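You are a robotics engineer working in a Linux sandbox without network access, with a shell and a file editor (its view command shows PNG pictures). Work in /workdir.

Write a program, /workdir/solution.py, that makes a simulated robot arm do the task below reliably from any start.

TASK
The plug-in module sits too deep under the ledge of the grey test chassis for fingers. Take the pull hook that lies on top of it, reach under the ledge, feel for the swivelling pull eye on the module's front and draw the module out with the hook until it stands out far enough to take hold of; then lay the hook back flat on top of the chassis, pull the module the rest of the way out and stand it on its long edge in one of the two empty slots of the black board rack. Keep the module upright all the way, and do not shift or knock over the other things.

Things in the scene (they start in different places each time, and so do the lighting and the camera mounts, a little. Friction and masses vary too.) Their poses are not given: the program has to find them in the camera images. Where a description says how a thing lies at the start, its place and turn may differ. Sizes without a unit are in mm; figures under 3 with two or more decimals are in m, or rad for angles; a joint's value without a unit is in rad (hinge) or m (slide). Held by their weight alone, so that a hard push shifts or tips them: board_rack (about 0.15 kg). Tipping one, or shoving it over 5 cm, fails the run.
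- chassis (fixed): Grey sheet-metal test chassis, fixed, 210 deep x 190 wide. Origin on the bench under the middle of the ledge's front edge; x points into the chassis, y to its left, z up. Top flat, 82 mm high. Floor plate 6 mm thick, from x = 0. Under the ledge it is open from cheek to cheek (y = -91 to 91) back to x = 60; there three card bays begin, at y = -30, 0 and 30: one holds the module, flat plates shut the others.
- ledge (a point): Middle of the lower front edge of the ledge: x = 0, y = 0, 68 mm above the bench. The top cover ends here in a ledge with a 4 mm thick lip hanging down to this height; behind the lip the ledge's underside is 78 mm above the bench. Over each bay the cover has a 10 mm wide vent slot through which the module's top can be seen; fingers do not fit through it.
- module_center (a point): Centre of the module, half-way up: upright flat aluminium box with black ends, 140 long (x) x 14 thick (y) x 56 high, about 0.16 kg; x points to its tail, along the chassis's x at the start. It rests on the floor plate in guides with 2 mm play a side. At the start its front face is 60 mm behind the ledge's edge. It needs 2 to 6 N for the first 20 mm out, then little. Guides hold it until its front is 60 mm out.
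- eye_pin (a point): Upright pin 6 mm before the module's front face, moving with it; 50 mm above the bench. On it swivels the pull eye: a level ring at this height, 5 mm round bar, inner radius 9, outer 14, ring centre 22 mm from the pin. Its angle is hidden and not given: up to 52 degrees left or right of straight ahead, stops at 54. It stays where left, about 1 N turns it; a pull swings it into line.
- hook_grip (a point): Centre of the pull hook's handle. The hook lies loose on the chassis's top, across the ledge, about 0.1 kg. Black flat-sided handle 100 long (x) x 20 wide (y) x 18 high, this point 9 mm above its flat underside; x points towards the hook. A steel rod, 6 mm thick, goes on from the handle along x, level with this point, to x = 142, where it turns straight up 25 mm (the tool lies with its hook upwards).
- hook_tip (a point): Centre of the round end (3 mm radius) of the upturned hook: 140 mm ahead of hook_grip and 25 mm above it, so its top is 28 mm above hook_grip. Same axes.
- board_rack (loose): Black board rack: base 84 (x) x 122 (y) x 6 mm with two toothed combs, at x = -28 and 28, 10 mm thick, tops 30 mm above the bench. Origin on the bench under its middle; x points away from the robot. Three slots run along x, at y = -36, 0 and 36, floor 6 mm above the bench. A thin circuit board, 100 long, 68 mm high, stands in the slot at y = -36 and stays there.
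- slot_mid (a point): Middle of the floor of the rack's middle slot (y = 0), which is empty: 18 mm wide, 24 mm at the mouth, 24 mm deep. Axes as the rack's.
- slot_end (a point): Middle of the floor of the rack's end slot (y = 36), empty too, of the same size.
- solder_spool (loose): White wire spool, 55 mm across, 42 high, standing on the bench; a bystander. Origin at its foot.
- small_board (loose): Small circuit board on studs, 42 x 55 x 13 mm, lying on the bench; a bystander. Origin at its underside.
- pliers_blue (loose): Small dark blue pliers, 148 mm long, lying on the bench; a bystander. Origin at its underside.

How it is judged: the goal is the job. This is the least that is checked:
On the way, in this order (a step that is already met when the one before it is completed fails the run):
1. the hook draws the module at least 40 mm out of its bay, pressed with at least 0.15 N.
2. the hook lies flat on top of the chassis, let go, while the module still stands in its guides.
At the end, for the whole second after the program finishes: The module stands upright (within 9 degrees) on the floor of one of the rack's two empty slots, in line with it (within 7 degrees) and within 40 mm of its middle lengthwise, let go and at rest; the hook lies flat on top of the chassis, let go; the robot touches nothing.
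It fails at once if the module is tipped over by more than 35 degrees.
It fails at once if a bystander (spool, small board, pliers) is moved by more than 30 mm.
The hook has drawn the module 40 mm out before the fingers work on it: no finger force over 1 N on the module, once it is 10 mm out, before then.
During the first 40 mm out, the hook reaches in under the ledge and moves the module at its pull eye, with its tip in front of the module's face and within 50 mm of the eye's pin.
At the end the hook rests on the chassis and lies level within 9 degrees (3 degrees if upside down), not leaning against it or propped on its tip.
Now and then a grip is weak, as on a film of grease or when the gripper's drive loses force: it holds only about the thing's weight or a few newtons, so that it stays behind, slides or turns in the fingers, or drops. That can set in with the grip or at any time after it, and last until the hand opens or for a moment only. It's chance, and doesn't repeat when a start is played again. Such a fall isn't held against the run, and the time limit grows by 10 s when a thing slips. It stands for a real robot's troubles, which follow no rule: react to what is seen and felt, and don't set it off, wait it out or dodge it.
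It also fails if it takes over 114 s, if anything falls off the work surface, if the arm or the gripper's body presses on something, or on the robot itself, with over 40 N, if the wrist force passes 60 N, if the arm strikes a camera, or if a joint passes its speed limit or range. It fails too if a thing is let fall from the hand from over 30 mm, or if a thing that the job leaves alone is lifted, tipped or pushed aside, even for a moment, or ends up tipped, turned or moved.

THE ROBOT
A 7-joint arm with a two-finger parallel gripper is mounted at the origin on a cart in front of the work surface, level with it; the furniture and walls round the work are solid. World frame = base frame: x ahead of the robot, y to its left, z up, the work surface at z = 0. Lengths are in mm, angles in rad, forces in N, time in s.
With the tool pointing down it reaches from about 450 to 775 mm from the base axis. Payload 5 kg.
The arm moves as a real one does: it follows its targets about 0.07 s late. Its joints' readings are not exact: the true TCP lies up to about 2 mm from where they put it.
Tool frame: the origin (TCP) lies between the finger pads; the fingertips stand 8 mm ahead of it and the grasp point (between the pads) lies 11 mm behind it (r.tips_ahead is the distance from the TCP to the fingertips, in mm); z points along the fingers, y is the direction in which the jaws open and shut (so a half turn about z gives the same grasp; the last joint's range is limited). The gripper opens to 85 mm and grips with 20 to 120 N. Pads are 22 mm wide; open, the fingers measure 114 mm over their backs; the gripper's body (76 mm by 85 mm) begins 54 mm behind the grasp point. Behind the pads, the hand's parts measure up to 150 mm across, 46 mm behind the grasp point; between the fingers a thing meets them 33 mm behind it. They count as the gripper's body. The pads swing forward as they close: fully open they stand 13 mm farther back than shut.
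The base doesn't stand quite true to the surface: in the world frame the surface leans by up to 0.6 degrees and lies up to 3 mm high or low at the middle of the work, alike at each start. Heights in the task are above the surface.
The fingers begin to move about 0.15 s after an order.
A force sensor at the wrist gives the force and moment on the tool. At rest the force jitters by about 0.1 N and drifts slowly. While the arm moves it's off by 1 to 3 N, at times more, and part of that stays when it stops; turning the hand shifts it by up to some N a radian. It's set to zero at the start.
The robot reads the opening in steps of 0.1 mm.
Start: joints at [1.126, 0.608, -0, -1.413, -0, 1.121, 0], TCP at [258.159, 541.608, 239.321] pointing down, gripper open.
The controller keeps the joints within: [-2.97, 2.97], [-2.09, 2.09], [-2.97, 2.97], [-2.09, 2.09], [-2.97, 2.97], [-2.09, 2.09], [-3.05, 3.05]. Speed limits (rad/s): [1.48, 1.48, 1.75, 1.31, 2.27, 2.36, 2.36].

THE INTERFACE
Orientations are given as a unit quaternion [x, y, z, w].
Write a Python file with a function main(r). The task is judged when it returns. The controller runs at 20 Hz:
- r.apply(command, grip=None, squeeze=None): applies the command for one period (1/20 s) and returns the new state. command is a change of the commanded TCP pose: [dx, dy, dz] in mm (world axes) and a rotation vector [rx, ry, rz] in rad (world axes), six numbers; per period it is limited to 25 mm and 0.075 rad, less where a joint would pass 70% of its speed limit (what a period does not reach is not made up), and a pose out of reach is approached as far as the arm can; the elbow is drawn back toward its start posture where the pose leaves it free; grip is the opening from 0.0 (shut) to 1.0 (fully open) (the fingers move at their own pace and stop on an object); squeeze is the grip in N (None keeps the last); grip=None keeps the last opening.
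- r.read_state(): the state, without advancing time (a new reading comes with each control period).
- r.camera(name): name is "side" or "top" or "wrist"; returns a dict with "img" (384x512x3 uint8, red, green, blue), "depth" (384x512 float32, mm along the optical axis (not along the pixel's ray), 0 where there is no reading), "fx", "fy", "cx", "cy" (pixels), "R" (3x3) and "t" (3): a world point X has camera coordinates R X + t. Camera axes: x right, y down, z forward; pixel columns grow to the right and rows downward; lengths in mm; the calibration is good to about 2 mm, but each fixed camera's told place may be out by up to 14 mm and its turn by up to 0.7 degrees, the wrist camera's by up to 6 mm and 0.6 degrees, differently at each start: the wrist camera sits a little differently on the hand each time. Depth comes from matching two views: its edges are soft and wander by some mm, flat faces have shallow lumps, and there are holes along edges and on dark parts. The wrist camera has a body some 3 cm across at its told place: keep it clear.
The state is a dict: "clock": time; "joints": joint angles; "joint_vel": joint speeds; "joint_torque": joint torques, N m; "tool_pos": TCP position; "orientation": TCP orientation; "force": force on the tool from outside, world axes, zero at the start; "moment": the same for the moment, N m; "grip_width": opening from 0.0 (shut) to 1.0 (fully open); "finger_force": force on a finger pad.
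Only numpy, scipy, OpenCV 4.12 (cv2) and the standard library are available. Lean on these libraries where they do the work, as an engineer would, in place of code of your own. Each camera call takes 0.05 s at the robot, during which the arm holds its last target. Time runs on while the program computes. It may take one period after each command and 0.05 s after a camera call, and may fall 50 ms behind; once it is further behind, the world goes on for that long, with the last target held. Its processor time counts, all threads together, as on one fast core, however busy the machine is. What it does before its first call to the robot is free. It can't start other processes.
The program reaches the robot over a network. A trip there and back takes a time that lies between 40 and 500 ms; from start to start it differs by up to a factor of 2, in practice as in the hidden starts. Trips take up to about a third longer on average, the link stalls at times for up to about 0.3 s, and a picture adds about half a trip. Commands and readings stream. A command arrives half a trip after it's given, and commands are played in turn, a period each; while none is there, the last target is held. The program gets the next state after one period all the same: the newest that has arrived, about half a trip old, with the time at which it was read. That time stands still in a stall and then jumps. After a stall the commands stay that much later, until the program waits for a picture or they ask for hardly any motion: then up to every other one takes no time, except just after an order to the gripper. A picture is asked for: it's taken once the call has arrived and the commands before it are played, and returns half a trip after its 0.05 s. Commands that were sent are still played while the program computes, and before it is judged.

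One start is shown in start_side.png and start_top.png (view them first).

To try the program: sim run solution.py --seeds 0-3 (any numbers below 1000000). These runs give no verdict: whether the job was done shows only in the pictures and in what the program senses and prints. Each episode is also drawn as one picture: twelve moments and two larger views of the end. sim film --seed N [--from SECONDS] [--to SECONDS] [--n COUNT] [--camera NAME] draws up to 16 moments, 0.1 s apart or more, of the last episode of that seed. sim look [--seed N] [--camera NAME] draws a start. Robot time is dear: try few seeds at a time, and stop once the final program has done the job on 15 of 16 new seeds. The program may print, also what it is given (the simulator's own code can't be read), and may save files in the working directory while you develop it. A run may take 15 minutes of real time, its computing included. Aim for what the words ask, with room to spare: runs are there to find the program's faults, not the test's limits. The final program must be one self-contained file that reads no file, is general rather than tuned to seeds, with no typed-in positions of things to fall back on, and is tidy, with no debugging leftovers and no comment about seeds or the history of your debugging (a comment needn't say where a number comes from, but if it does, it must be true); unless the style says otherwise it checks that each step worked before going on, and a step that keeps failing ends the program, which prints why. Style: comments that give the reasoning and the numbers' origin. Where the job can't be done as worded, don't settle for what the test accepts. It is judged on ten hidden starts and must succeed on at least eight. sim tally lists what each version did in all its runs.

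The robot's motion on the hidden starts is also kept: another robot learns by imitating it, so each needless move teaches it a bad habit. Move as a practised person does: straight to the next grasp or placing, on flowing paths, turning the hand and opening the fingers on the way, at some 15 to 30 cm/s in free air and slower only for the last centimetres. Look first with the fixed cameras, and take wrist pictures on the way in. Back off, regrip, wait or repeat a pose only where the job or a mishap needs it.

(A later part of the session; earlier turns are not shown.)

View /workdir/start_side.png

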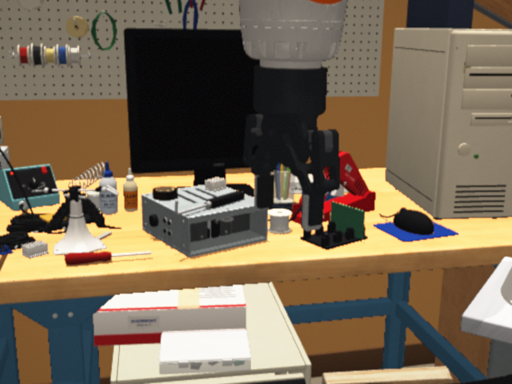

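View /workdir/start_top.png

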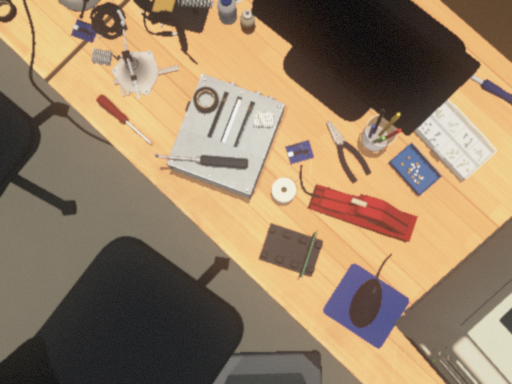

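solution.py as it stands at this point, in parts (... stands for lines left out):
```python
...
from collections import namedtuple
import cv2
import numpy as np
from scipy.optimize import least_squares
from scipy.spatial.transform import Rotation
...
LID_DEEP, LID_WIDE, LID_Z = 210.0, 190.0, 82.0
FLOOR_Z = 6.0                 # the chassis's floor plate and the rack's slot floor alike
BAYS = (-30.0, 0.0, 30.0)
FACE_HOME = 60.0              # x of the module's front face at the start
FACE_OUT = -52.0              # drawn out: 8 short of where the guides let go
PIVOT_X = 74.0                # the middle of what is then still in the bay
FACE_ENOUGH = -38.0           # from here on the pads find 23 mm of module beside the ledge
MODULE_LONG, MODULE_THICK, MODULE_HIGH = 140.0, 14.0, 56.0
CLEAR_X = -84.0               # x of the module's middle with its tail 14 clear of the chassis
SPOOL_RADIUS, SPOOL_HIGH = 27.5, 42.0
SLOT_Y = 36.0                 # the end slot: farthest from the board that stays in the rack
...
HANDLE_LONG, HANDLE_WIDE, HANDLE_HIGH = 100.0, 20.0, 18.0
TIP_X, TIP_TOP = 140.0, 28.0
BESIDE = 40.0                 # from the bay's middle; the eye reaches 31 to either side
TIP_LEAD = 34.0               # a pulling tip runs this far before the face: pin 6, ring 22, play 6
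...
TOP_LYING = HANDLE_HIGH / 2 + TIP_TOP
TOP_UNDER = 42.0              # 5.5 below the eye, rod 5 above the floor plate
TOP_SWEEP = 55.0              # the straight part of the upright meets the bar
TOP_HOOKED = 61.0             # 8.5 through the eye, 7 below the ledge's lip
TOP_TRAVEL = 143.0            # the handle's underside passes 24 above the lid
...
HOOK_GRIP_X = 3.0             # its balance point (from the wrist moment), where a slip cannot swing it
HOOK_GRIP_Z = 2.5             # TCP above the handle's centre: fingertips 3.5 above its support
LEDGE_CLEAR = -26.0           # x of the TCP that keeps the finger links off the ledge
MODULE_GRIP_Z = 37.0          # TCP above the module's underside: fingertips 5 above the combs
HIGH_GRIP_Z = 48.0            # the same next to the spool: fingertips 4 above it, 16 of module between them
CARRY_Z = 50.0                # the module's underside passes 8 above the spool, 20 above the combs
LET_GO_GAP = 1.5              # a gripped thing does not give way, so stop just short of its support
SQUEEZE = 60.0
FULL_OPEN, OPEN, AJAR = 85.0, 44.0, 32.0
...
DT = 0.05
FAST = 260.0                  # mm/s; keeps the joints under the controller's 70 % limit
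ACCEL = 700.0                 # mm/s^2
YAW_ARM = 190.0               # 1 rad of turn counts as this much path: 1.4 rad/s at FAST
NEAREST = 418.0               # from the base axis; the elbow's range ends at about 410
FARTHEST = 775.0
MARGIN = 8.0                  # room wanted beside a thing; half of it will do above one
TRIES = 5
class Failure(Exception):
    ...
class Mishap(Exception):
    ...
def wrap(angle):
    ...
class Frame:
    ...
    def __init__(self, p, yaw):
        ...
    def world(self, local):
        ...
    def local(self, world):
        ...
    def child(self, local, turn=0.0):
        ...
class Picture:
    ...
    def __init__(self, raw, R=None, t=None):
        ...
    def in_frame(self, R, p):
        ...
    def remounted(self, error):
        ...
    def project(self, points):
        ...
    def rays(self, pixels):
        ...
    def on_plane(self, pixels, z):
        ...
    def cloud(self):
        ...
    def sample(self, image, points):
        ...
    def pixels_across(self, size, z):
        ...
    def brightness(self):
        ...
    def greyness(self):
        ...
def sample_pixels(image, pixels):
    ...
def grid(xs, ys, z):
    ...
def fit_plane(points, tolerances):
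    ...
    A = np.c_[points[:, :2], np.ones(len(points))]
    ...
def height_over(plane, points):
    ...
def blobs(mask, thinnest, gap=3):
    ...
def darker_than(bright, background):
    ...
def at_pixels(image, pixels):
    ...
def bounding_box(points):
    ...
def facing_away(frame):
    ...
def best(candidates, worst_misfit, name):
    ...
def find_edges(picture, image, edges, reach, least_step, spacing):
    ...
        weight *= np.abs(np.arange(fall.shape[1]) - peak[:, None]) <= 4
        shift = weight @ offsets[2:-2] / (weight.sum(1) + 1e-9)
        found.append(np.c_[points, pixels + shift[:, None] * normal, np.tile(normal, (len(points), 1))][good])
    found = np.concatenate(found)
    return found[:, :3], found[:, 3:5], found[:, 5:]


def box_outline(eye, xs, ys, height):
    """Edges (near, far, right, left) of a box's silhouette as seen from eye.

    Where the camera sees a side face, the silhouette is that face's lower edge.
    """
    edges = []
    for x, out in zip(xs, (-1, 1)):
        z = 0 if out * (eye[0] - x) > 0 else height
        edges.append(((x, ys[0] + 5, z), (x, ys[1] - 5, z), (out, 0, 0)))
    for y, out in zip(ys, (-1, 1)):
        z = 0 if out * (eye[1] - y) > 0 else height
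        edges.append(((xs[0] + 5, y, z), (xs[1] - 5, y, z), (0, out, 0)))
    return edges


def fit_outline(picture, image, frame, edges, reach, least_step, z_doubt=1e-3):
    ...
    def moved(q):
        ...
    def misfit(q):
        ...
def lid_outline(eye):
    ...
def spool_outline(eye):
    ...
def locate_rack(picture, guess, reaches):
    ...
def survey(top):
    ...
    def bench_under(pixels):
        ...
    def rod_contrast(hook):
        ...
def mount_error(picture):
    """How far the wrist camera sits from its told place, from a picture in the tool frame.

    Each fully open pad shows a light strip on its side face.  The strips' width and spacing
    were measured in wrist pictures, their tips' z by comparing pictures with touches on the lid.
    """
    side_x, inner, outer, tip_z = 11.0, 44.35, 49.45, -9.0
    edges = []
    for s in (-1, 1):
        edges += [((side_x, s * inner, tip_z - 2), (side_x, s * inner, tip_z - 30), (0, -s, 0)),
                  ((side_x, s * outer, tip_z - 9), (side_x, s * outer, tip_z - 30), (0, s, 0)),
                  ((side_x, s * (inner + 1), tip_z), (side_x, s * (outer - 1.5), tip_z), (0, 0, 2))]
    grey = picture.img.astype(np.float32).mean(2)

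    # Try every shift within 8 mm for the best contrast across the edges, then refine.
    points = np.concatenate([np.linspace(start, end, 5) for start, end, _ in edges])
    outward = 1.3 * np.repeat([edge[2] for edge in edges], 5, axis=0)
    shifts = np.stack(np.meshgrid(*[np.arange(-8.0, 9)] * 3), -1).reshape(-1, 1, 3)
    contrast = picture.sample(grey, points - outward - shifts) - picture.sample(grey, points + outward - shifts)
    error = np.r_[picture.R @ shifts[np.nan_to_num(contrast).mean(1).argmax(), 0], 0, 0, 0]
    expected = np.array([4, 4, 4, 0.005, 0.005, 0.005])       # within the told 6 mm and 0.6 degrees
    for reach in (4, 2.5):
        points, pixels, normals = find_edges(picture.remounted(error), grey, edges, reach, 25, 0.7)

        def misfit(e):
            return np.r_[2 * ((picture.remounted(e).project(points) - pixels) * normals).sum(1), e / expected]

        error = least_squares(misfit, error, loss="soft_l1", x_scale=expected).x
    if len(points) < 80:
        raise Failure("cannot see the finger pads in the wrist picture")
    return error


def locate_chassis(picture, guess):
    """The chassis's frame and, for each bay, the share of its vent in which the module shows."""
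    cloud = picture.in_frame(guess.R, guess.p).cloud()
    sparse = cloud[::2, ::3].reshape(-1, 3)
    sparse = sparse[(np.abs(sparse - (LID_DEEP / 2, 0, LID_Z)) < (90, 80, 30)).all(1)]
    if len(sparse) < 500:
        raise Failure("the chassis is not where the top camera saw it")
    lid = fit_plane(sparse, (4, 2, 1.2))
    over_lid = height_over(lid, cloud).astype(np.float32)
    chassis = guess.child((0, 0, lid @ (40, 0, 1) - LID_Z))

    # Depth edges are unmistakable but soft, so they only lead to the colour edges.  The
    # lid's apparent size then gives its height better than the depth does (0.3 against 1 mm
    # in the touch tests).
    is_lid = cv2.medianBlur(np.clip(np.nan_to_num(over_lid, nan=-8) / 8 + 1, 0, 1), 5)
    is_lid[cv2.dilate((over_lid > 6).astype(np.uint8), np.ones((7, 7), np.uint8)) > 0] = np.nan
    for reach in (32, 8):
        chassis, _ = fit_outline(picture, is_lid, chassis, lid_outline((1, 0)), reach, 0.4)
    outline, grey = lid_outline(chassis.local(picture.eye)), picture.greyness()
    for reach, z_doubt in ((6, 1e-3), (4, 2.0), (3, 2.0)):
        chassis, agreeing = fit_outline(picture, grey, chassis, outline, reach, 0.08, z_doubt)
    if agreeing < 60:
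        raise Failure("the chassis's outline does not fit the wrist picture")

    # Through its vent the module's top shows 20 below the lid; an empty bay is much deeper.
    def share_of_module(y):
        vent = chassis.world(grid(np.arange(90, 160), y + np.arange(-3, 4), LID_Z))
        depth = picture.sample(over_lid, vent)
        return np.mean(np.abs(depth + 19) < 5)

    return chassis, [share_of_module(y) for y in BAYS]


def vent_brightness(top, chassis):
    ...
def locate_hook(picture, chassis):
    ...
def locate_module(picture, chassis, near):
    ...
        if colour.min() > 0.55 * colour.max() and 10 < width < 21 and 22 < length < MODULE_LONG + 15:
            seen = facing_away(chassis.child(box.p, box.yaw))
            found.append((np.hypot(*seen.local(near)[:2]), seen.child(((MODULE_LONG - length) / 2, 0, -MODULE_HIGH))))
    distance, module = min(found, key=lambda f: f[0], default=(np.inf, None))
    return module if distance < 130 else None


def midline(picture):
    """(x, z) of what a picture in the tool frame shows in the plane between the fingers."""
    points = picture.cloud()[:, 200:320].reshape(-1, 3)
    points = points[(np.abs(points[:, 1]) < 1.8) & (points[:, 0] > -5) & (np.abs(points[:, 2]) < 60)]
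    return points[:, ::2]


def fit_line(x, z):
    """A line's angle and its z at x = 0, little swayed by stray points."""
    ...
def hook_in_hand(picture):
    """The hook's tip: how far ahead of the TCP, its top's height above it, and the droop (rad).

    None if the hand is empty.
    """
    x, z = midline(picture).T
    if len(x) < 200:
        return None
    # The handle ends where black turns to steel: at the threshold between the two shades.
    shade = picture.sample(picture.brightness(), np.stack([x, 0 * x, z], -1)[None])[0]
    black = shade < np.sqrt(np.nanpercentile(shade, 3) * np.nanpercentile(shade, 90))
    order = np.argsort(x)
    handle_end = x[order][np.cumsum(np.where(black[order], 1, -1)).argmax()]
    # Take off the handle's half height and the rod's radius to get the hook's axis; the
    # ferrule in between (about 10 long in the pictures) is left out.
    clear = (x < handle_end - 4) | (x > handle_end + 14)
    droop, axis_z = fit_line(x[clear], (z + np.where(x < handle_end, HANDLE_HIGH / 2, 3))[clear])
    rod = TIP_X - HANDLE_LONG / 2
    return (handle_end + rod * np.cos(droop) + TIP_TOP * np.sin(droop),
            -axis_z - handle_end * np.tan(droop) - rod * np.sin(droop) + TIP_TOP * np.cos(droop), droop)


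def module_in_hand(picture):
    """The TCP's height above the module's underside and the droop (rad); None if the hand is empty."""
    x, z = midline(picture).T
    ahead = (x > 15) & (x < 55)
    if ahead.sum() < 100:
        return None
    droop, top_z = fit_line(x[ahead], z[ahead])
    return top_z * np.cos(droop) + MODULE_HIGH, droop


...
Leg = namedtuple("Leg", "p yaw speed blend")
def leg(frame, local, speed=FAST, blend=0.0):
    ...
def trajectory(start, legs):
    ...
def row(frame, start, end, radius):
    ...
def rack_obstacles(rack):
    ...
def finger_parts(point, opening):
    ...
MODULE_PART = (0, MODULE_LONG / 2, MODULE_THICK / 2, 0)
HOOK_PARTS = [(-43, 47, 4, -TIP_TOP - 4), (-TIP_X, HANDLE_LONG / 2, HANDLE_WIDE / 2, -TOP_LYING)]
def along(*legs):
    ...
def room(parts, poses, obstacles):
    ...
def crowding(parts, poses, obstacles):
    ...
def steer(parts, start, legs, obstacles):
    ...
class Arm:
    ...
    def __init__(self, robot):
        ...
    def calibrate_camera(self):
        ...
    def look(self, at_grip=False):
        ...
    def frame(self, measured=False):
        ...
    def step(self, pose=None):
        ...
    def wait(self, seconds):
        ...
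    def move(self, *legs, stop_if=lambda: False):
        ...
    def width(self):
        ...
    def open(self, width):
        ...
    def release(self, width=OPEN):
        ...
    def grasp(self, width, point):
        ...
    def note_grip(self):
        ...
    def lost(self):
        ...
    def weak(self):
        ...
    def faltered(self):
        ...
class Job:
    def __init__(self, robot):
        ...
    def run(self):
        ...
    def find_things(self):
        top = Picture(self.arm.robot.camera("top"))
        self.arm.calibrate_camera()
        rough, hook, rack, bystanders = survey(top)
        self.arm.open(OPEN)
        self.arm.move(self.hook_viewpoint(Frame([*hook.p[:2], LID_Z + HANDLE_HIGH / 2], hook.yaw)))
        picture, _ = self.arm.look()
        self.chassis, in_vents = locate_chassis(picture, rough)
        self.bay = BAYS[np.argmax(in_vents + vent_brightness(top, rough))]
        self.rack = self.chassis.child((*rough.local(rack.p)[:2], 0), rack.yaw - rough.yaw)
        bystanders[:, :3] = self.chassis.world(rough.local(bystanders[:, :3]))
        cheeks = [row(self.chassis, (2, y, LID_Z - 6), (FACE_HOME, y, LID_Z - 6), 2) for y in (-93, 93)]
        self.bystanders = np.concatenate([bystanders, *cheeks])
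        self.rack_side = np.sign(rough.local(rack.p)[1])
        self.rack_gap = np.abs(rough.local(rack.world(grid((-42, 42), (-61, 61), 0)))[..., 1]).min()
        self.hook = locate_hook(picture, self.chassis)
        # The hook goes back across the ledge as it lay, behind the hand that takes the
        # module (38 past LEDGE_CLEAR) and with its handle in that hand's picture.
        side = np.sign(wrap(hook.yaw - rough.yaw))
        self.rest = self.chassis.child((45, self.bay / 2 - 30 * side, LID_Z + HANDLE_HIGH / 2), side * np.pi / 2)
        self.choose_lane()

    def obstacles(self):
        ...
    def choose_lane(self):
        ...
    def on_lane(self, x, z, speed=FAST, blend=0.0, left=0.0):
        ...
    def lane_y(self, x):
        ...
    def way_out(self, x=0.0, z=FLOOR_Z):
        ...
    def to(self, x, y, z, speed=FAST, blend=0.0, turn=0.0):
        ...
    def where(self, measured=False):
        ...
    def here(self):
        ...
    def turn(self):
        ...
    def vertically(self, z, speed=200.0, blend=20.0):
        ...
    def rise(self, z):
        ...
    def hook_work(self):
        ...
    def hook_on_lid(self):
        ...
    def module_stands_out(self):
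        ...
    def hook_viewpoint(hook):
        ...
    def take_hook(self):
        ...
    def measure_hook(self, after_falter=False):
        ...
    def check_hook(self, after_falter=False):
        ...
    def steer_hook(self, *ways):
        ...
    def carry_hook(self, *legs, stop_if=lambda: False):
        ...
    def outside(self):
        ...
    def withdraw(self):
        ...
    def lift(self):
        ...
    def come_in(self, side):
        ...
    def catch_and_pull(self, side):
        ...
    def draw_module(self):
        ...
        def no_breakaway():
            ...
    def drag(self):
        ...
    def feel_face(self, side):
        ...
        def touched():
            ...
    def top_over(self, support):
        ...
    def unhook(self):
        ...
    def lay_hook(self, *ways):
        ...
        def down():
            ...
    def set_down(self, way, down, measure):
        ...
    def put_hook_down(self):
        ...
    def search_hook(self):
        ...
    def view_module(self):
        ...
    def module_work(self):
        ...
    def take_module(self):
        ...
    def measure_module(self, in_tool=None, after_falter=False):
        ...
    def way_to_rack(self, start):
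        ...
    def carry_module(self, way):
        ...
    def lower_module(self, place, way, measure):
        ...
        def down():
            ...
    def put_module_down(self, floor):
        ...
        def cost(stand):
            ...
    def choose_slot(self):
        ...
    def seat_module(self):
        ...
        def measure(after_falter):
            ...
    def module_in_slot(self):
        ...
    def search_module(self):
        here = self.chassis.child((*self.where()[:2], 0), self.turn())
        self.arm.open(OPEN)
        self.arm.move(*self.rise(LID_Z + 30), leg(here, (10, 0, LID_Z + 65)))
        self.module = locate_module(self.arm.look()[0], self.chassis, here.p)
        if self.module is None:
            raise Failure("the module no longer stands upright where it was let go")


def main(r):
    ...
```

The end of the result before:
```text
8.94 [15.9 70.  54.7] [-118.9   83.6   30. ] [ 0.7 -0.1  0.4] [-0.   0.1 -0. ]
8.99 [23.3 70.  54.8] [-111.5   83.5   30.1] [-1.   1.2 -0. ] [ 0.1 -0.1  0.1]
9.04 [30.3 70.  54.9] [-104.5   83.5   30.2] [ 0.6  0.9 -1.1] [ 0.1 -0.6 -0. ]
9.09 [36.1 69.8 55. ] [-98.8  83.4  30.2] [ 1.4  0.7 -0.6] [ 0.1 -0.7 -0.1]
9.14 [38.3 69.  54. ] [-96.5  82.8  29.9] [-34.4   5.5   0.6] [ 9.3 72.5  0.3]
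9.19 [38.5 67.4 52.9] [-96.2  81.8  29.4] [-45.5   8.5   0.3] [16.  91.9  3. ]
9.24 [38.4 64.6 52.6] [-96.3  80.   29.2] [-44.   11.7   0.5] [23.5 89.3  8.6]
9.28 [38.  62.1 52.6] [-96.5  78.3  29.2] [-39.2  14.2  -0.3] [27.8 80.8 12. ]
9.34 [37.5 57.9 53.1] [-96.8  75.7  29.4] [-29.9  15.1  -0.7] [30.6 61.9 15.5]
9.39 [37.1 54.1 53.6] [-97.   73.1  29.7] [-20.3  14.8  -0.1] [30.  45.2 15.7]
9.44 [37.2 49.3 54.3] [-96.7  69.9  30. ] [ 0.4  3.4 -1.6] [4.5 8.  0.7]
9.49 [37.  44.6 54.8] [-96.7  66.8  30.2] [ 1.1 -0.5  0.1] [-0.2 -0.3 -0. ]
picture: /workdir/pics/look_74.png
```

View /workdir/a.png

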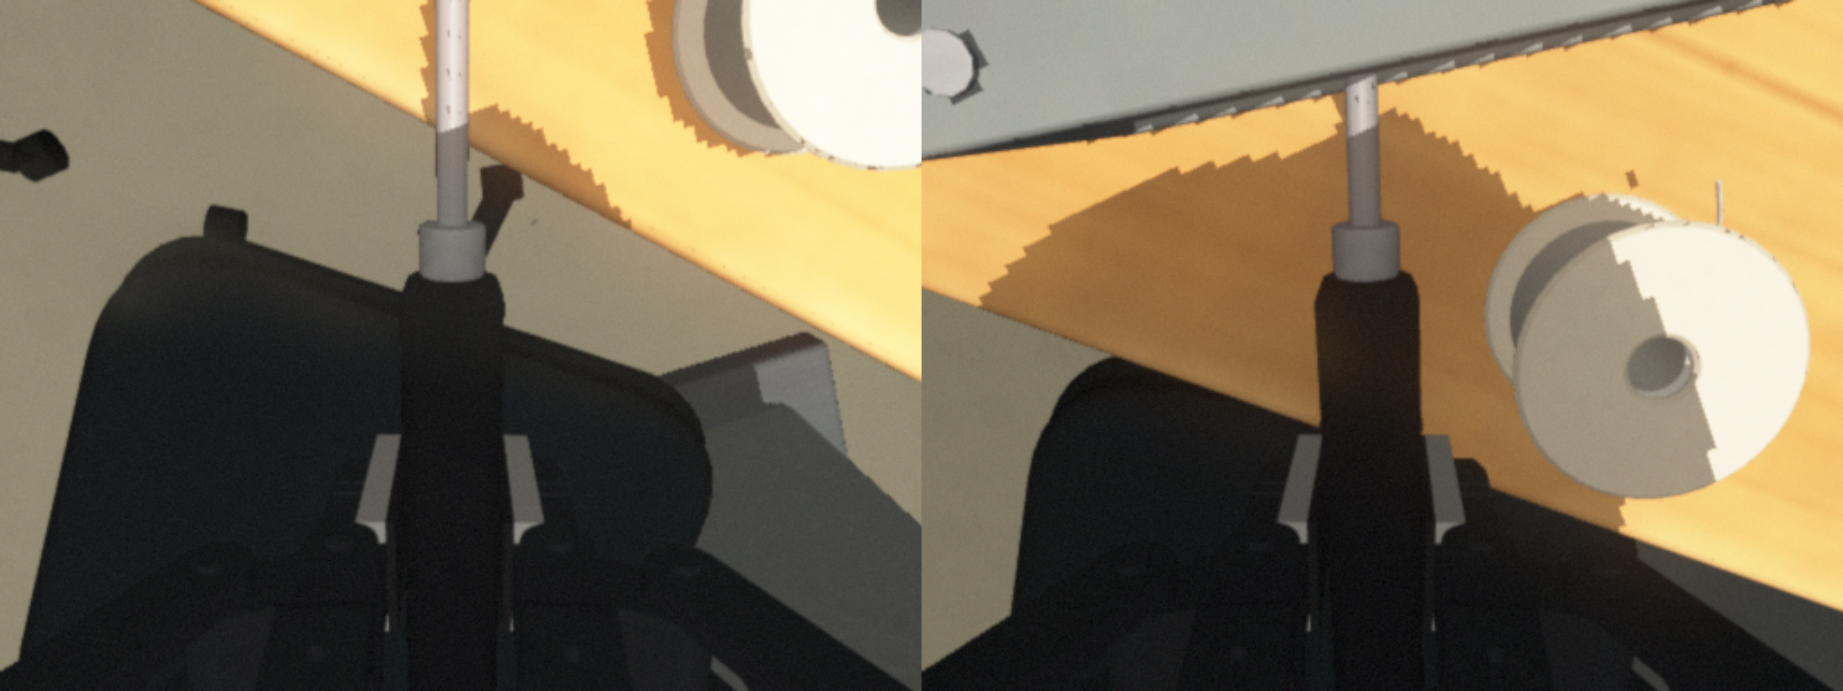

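```bash
cd /workdir && python3 - <<'E'
import pickle,numpy as np,cv2,solution as S
from scipy.spatial.transform import Rotation
np.set_printoptions(precision=1,suppress=True)
D=pickle.load(open('data/r_142158.pkl','rb')); c=S.Frame((633.8,67.2,2.3),np.radians(-11.87))
w=[c for n,i,c in D['pics'] if n=='wrist']; s=D['s0']
e=S.mount_error(S.Picture(w[0]).in_frame(Rotation.from_quat(s['orientation']).as_matrix(),s['tool_pos'])); print(e)
ims=[]
for k in (1,3):
    p=S.Picture(w[k]).remounted(e); im=cv2.resize(p.img[...,::-1],None,fx=1.8,fy=1.8)
    for z in (82,6):
        cv2.polylines(im,[(p.project(c.world([(20,-95,z),(0,-95,z),(0,95,z),(20,95,z)]))*1.8).astype(np.int32)],False,(255,0,255),1)
    ims.append(im)
side=cv2.imread('pics/look_74.png'); print(side.shape)
h=side.shape[0]/384; crop=cv2.resize(side[int(150*h):int(290*h),int(130*h):int(400*h)],(1843,955),interpolation=cv2.INTER_CUBIC)
cv2.imwrite('a.png',np.vstack([np.hstack(ims)[:,:1843],crop[:,:np.hstack(ims).shape[1]]]))
E
```

View /workdir/a.png

```text
[ 0.4  4.9 -0.8 -0.  -0.   0. ]
(384, 512, 3)
```

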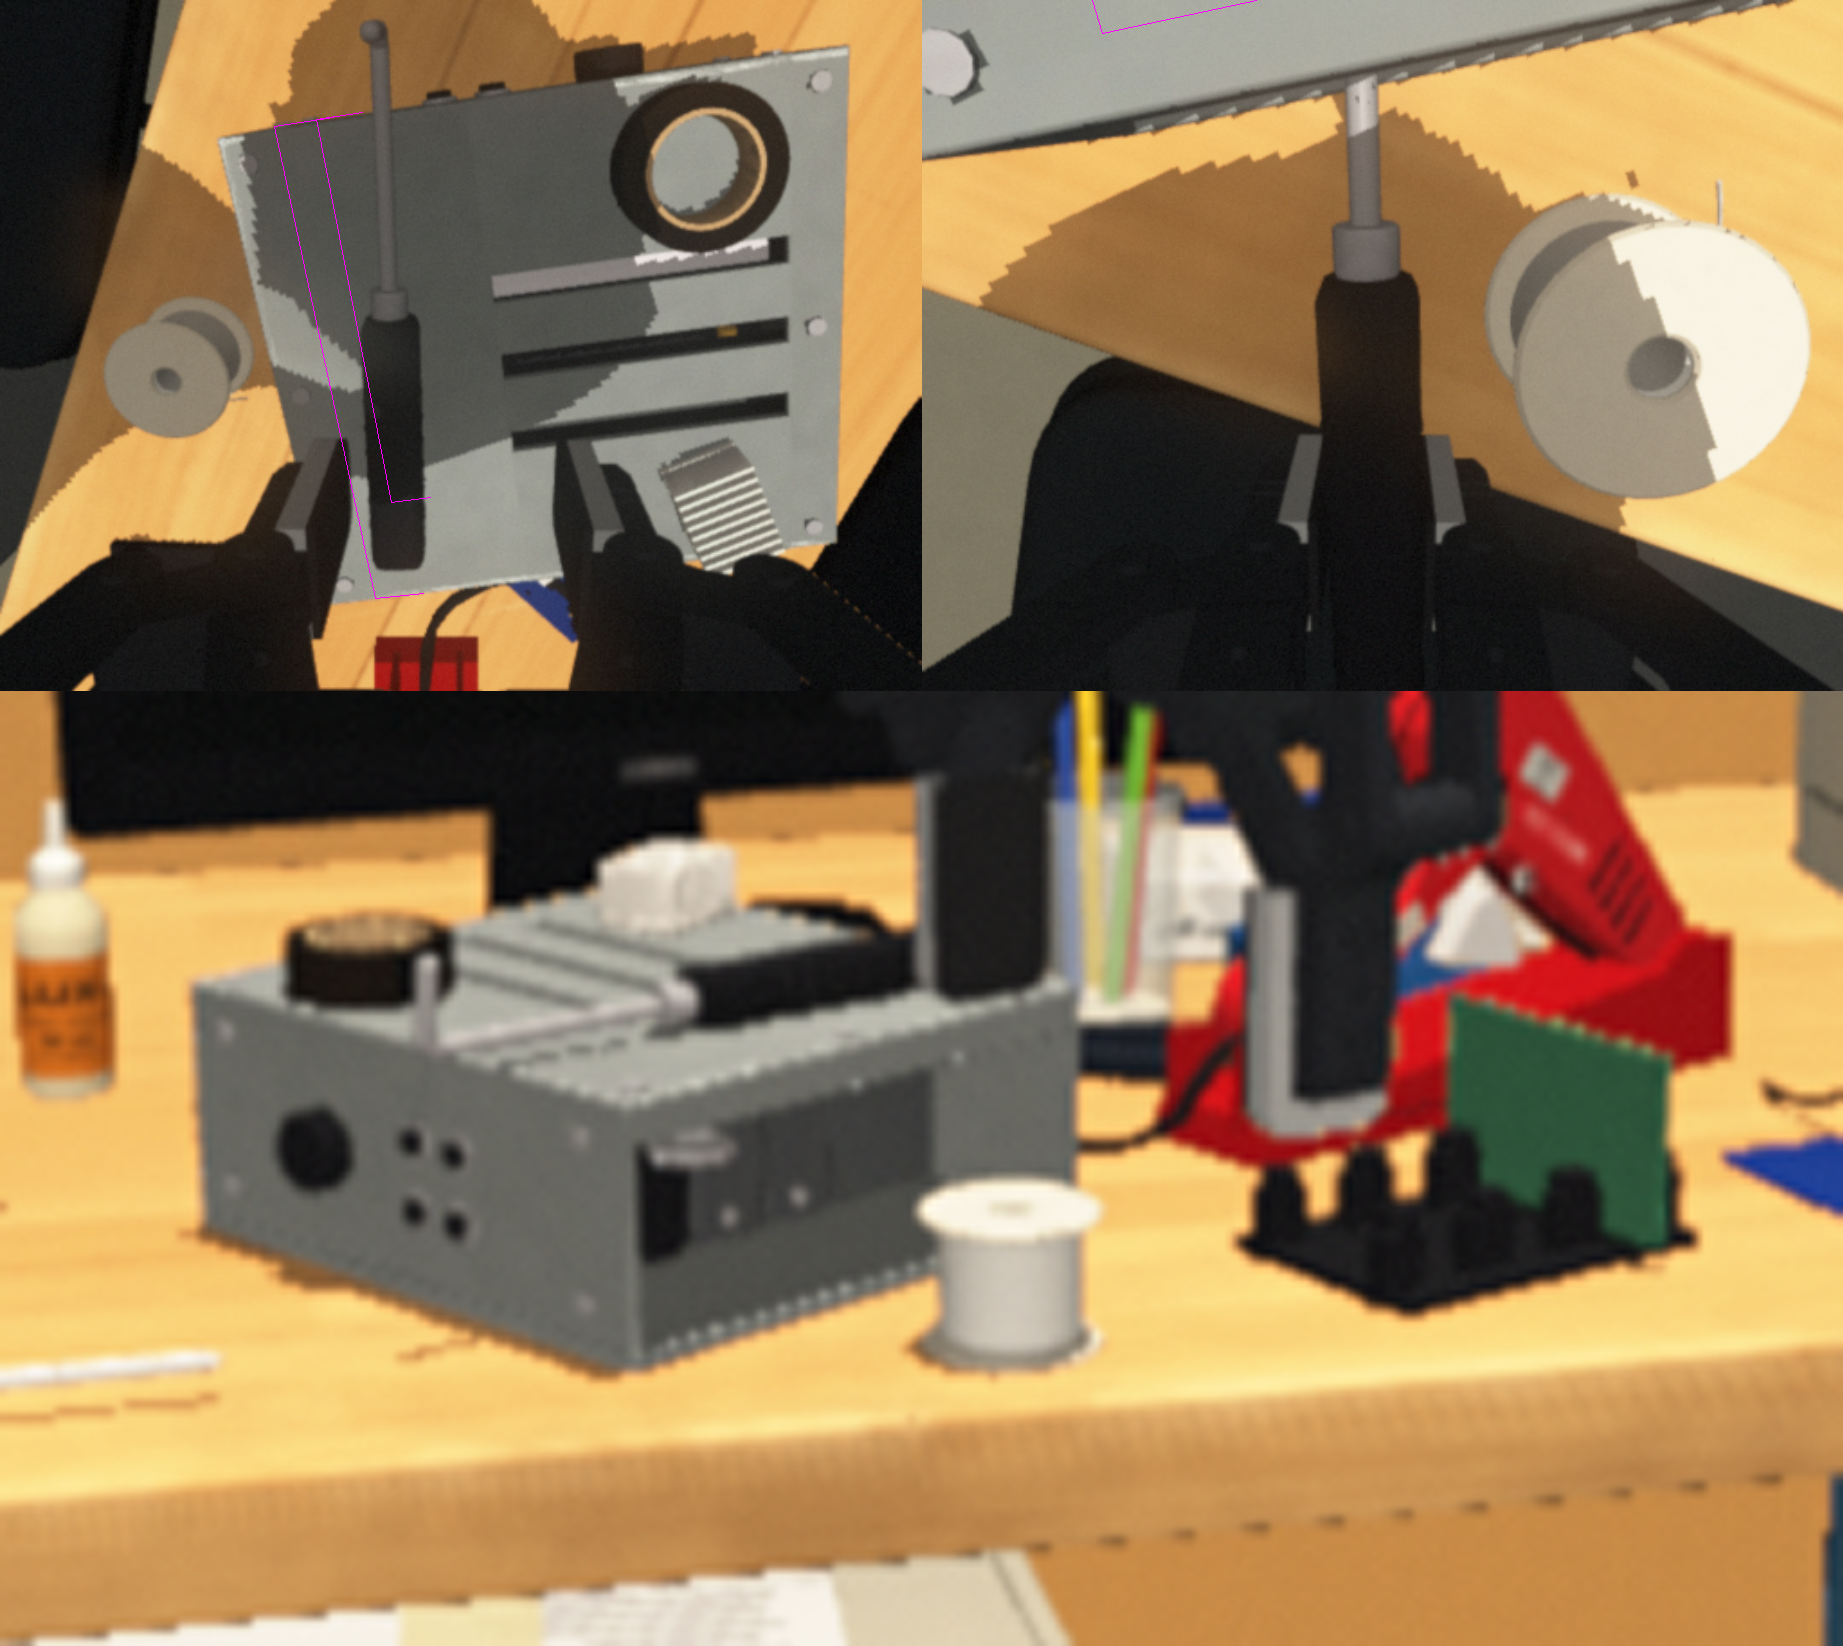

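```bash
cd /workdir && python3 - <<'E'
s=open('solution.py').read()
def rep(a,b,n=1):
    global s
    assert s.count(a)==n,(a,s.count(a)); s=s.replace(a,b)
def span(a,b,new):
    global s
    i=s.index(a); j=s.index(b,i); s=s[:i]+new+s[j:]
rep('''def box_outline(''','''def best_shift(picture, image, edges, shifts, apart, count):
    """Of the shifts, the one that gives the edges the greatest fall of the image, taken at count points each."""
    points = np.concatenate([np.linspace(start, end, count) for start, end, _ in edges]) + shifts[:, None]
    outward = apart * np.repeat([edge[2] for edge in edges], count, axis=0)
    fall = picture.sample(image, points - outward) - picture.sample(image, points + outward)
    return shifts[np.nansum(fall, axis=1).argmax()]


def box_outline(''')
span("    points = np.concatenate([np.linspace(start, end, 5)","    expected = np.array(",'''    shifts = np.stack(np.meshgrid(*[np.arange(-8.0, 9)] * 3), -1).reshape(-1, 3)
    error = np.r_[-picture.R @ best_shift(picture, grey, edges, shifts, 1.3, 5), 0, 0, 0]
''')
span("    for reach in (32, 8):","    # Through its vent",'''    # The guess can be out by 31: the top camera's 14, and 0.7 degrees from 1.4 m up.
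    shifts = grid(np.arange(-45, 46, 3.0), np.arange(-45, 46, 3.0), 0).reshape(-1, 3)
    chassis = chassis.child(best_shift(picture.in_frame(chassis.R, chassis.p), is_lid, lid_outline((1, 0)), shifts, 4, 30))
    chassis, _ = fit_outline(picture, is_lid, chassis, lid_outline((1, 0)), 12, 0.4)
    outline, grey = lid_outline(chassis.local(picture.eye)), picture.greyness()
    for reach, z_doubt in ((6, 1e-3), (4, 2.0), (3, 2.0)):
        chassis, _ = fit_outline(picture, grey, chassis, outline, reach, 0.08, z_doubt)
    for edges in (outline[:2], outline[2:]):        # front or back place it in x, the sides in y
        if len(find_edges(picture.in_frame(chassis.R, chassis.p), grey, edges, 2, 0.08, 3.0)[0]) < 20:
            raise Failure("the chassis's outline does not fit the wrist picture")

''')
rep('''    """(x, z) of what a picture in the tool frame shows in the plane between the fingers."""
    points = picture.cloud()[:, 200:320].reshape(-1, 3)
    points = points[(np.abs(points[:, 1]) < 1.8) & (points[:, 0] > -5) & (np.abs(points[:, 2]) < 60)]
    return points[:, ::2]
''','''    """(x, z) of what a picture in the tool frame shows in the plane between the fingers.

    The lid is left out: it is 46 or more above the TCP while the hook reaches under it.
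    """
    x, y, z = picture.cloud()[:, 200:320].reshape(-1, 3).T
    near = (np.abs(y) < 1.8) & (x > -5) & (z > -35) & (z < 60)
    return x[near], z[near]
''')
rep("midline(picture).T","midline(picture)",2)
rep('''        self.arm.open(OPEN)
        self.arm.move(self.hook_viewpoint(Frame(''','''        self.arm.move(self.hook_viewpoint(Frame(''')
rep('''        self.chassis, in_vents = locate_chassis''','''        self.arm.open(OPEN)
        self.chassis, in_vents = locate_chassis''')
open('solution.py','w').write(s)
E
cat > t16.py <<'E'
import pickle,glob,time,numpy as np,cv2,solution as S
from scipy.spatial.transform import Rotation
np.set_printoptions(precision=2,suppress=True); cv2.setNumThreads(1)
rng=np.random.default_rng(0)
for f in sorted(glob.glob('data/r_*')):
    D=pickle.load(open(f,'rb')); w=[c for n,i,c in D['pics'] if n=='wrist']; s=D['s0']
    told=S.Picture(w[0]).in_frame(Rotation.from_quat(s['orientation']).as_matrix(),s['tool_pos']); e=S.mount_error(told); it=told.remounted(e)
    rough,h,r,b=S.survey(S.Picture(D['pics'][0][2])); p=S.Picture(w[1]).remounted(e)
    of=S.find_edges; n=[]
    def fe(*a): v=of(*a); n.append(len(v[0])); return v
    S.find_edges=fe; t0=time.process_time(); c,v=S.locate_chassis(p,rough); dt=time.process_time()-t0; S.find_edges=of
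    dev=[]
    for a in np.arange(8)*np.pi/4:
        g=S.Frame([*(c.p[:2]+33*np.array([np.cos(a),np.sin(a)])),rough.p[2]],c.yaw+rng.uniform(-.03,.03))
        try: dev.append(np.abs(S.locate_chassis(p,g)[0].p-c.p).max())
        except S.Failure: dev.append(99)
    hk=S.locate_hook(p,c)
    print(f[7:13],'%.2f'%dt,c.p,'%.2f'%np.degrees(c.yaw),'top err',c.local(rough.p),n[-2:],'dev %.2f'%max(dev),'hook diff',c.local(hk.p)[:2]-rough.local(h.p)[:2],np.array(S.hook_in_hand(S.Picture(w[2],it.R,it.t))),np.array(S.hook_in_hand(S.Picture(w[3],it.R,it.t)) or 0))
E
python3 t16.py
```

```text
138746 0.04 [643.16 139.11   2.23] -21.66 top err [ -9.12   2.3  -13.61] [80, 74] dev 0.01 hook diff [1.6  3.03] [135.86  25.23  -0.  ] [135.76  25.19  -0.  ]
139324 0.05 [624.93 134.75   2.14] -19.09 top err [ 4.37  2.59 -4.11] [95, 73] dev 0.00 hook diff [2.78 3.3 ] [135.55  26.11  -0.  ] [135.5   26.22  -0.  ]
139440 0.04 [636.37 141.84   2.45] -5.80 top err [-10.82  18.3   -8.17] [73, 76] dev 0.02 hook diff [1.98 3.19] [134.69  26.34  -0.  ] [134.7   26.32  -0.  ]
140527 0.04 [605.99 120.08   2.4 ] -23.06 top err [ 7.55  4.1  -0.41] [109, 78] dev 0.01 hook diff [1.07 2.41] [135.4   25.77  -0.  ] [135.45  25.62  -0.  ]
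141795 0.04 [582.29  83.22   2.22] -5.04 top err [ -5.39   7.93 -14.92] [59, 83] dev 0.02 hook diff [1.14 0.4 ] [101.16  25.63  -0.01] [101.27  25.63  -0.01]
141963 0.05 [635.72 143.88   2.33] -8.88 top err [ 2.12 -5.59  3.25] [108, 78] dev 0.01 hook diff [2.03 2.9 ] [135.67  25.57  -0.  ] [135.91  25.66  -0.  ]
141989 0.04 [643.9  126.44   1.79] -18.06 top err [ 0.23  0.62 -3.31] [109, 67] dev 0.00 hook diff [1.95 3.1 ] [135.52  25.98  -0.  ] [135.68  25.97  -0.  ]
142158 0.04 [613.4   71.54   2.04] -11.95 top err [26.74 -4.63 -1.87] [98, 79] dev 0.01 hook diff [3.96 1.84] [135.49  24.69  -0.  ] [135.84  23.04   0.01]
142530 0.04 [621.17 132.68   1.97] -12.72 top err [  2.77 -10.35   7.82] [83, 65] dev 0.01 hook diff [1.1  1.64] [135.6   26.61  -0.01] [135.63  26.5   -0.  ]
142634 0.04 [610.8  111.63   2.17] -16.39 top err [ 0.38 -4.26  5.12] [110, 63] dev 0.01 hook diff [2.24 1.83] [126.3   21.32  -0.01] [182.87 -40.03  -0.  ]
143213 0.04 [612.79 118.36   1.97] -21.58 top err [ 8.29  6.84 15.58] [90, 65] dev 0.00 hook diff [0.9  4.68] [134.93  26.37  -0.01] [134.97  26.45  -0.01]
```

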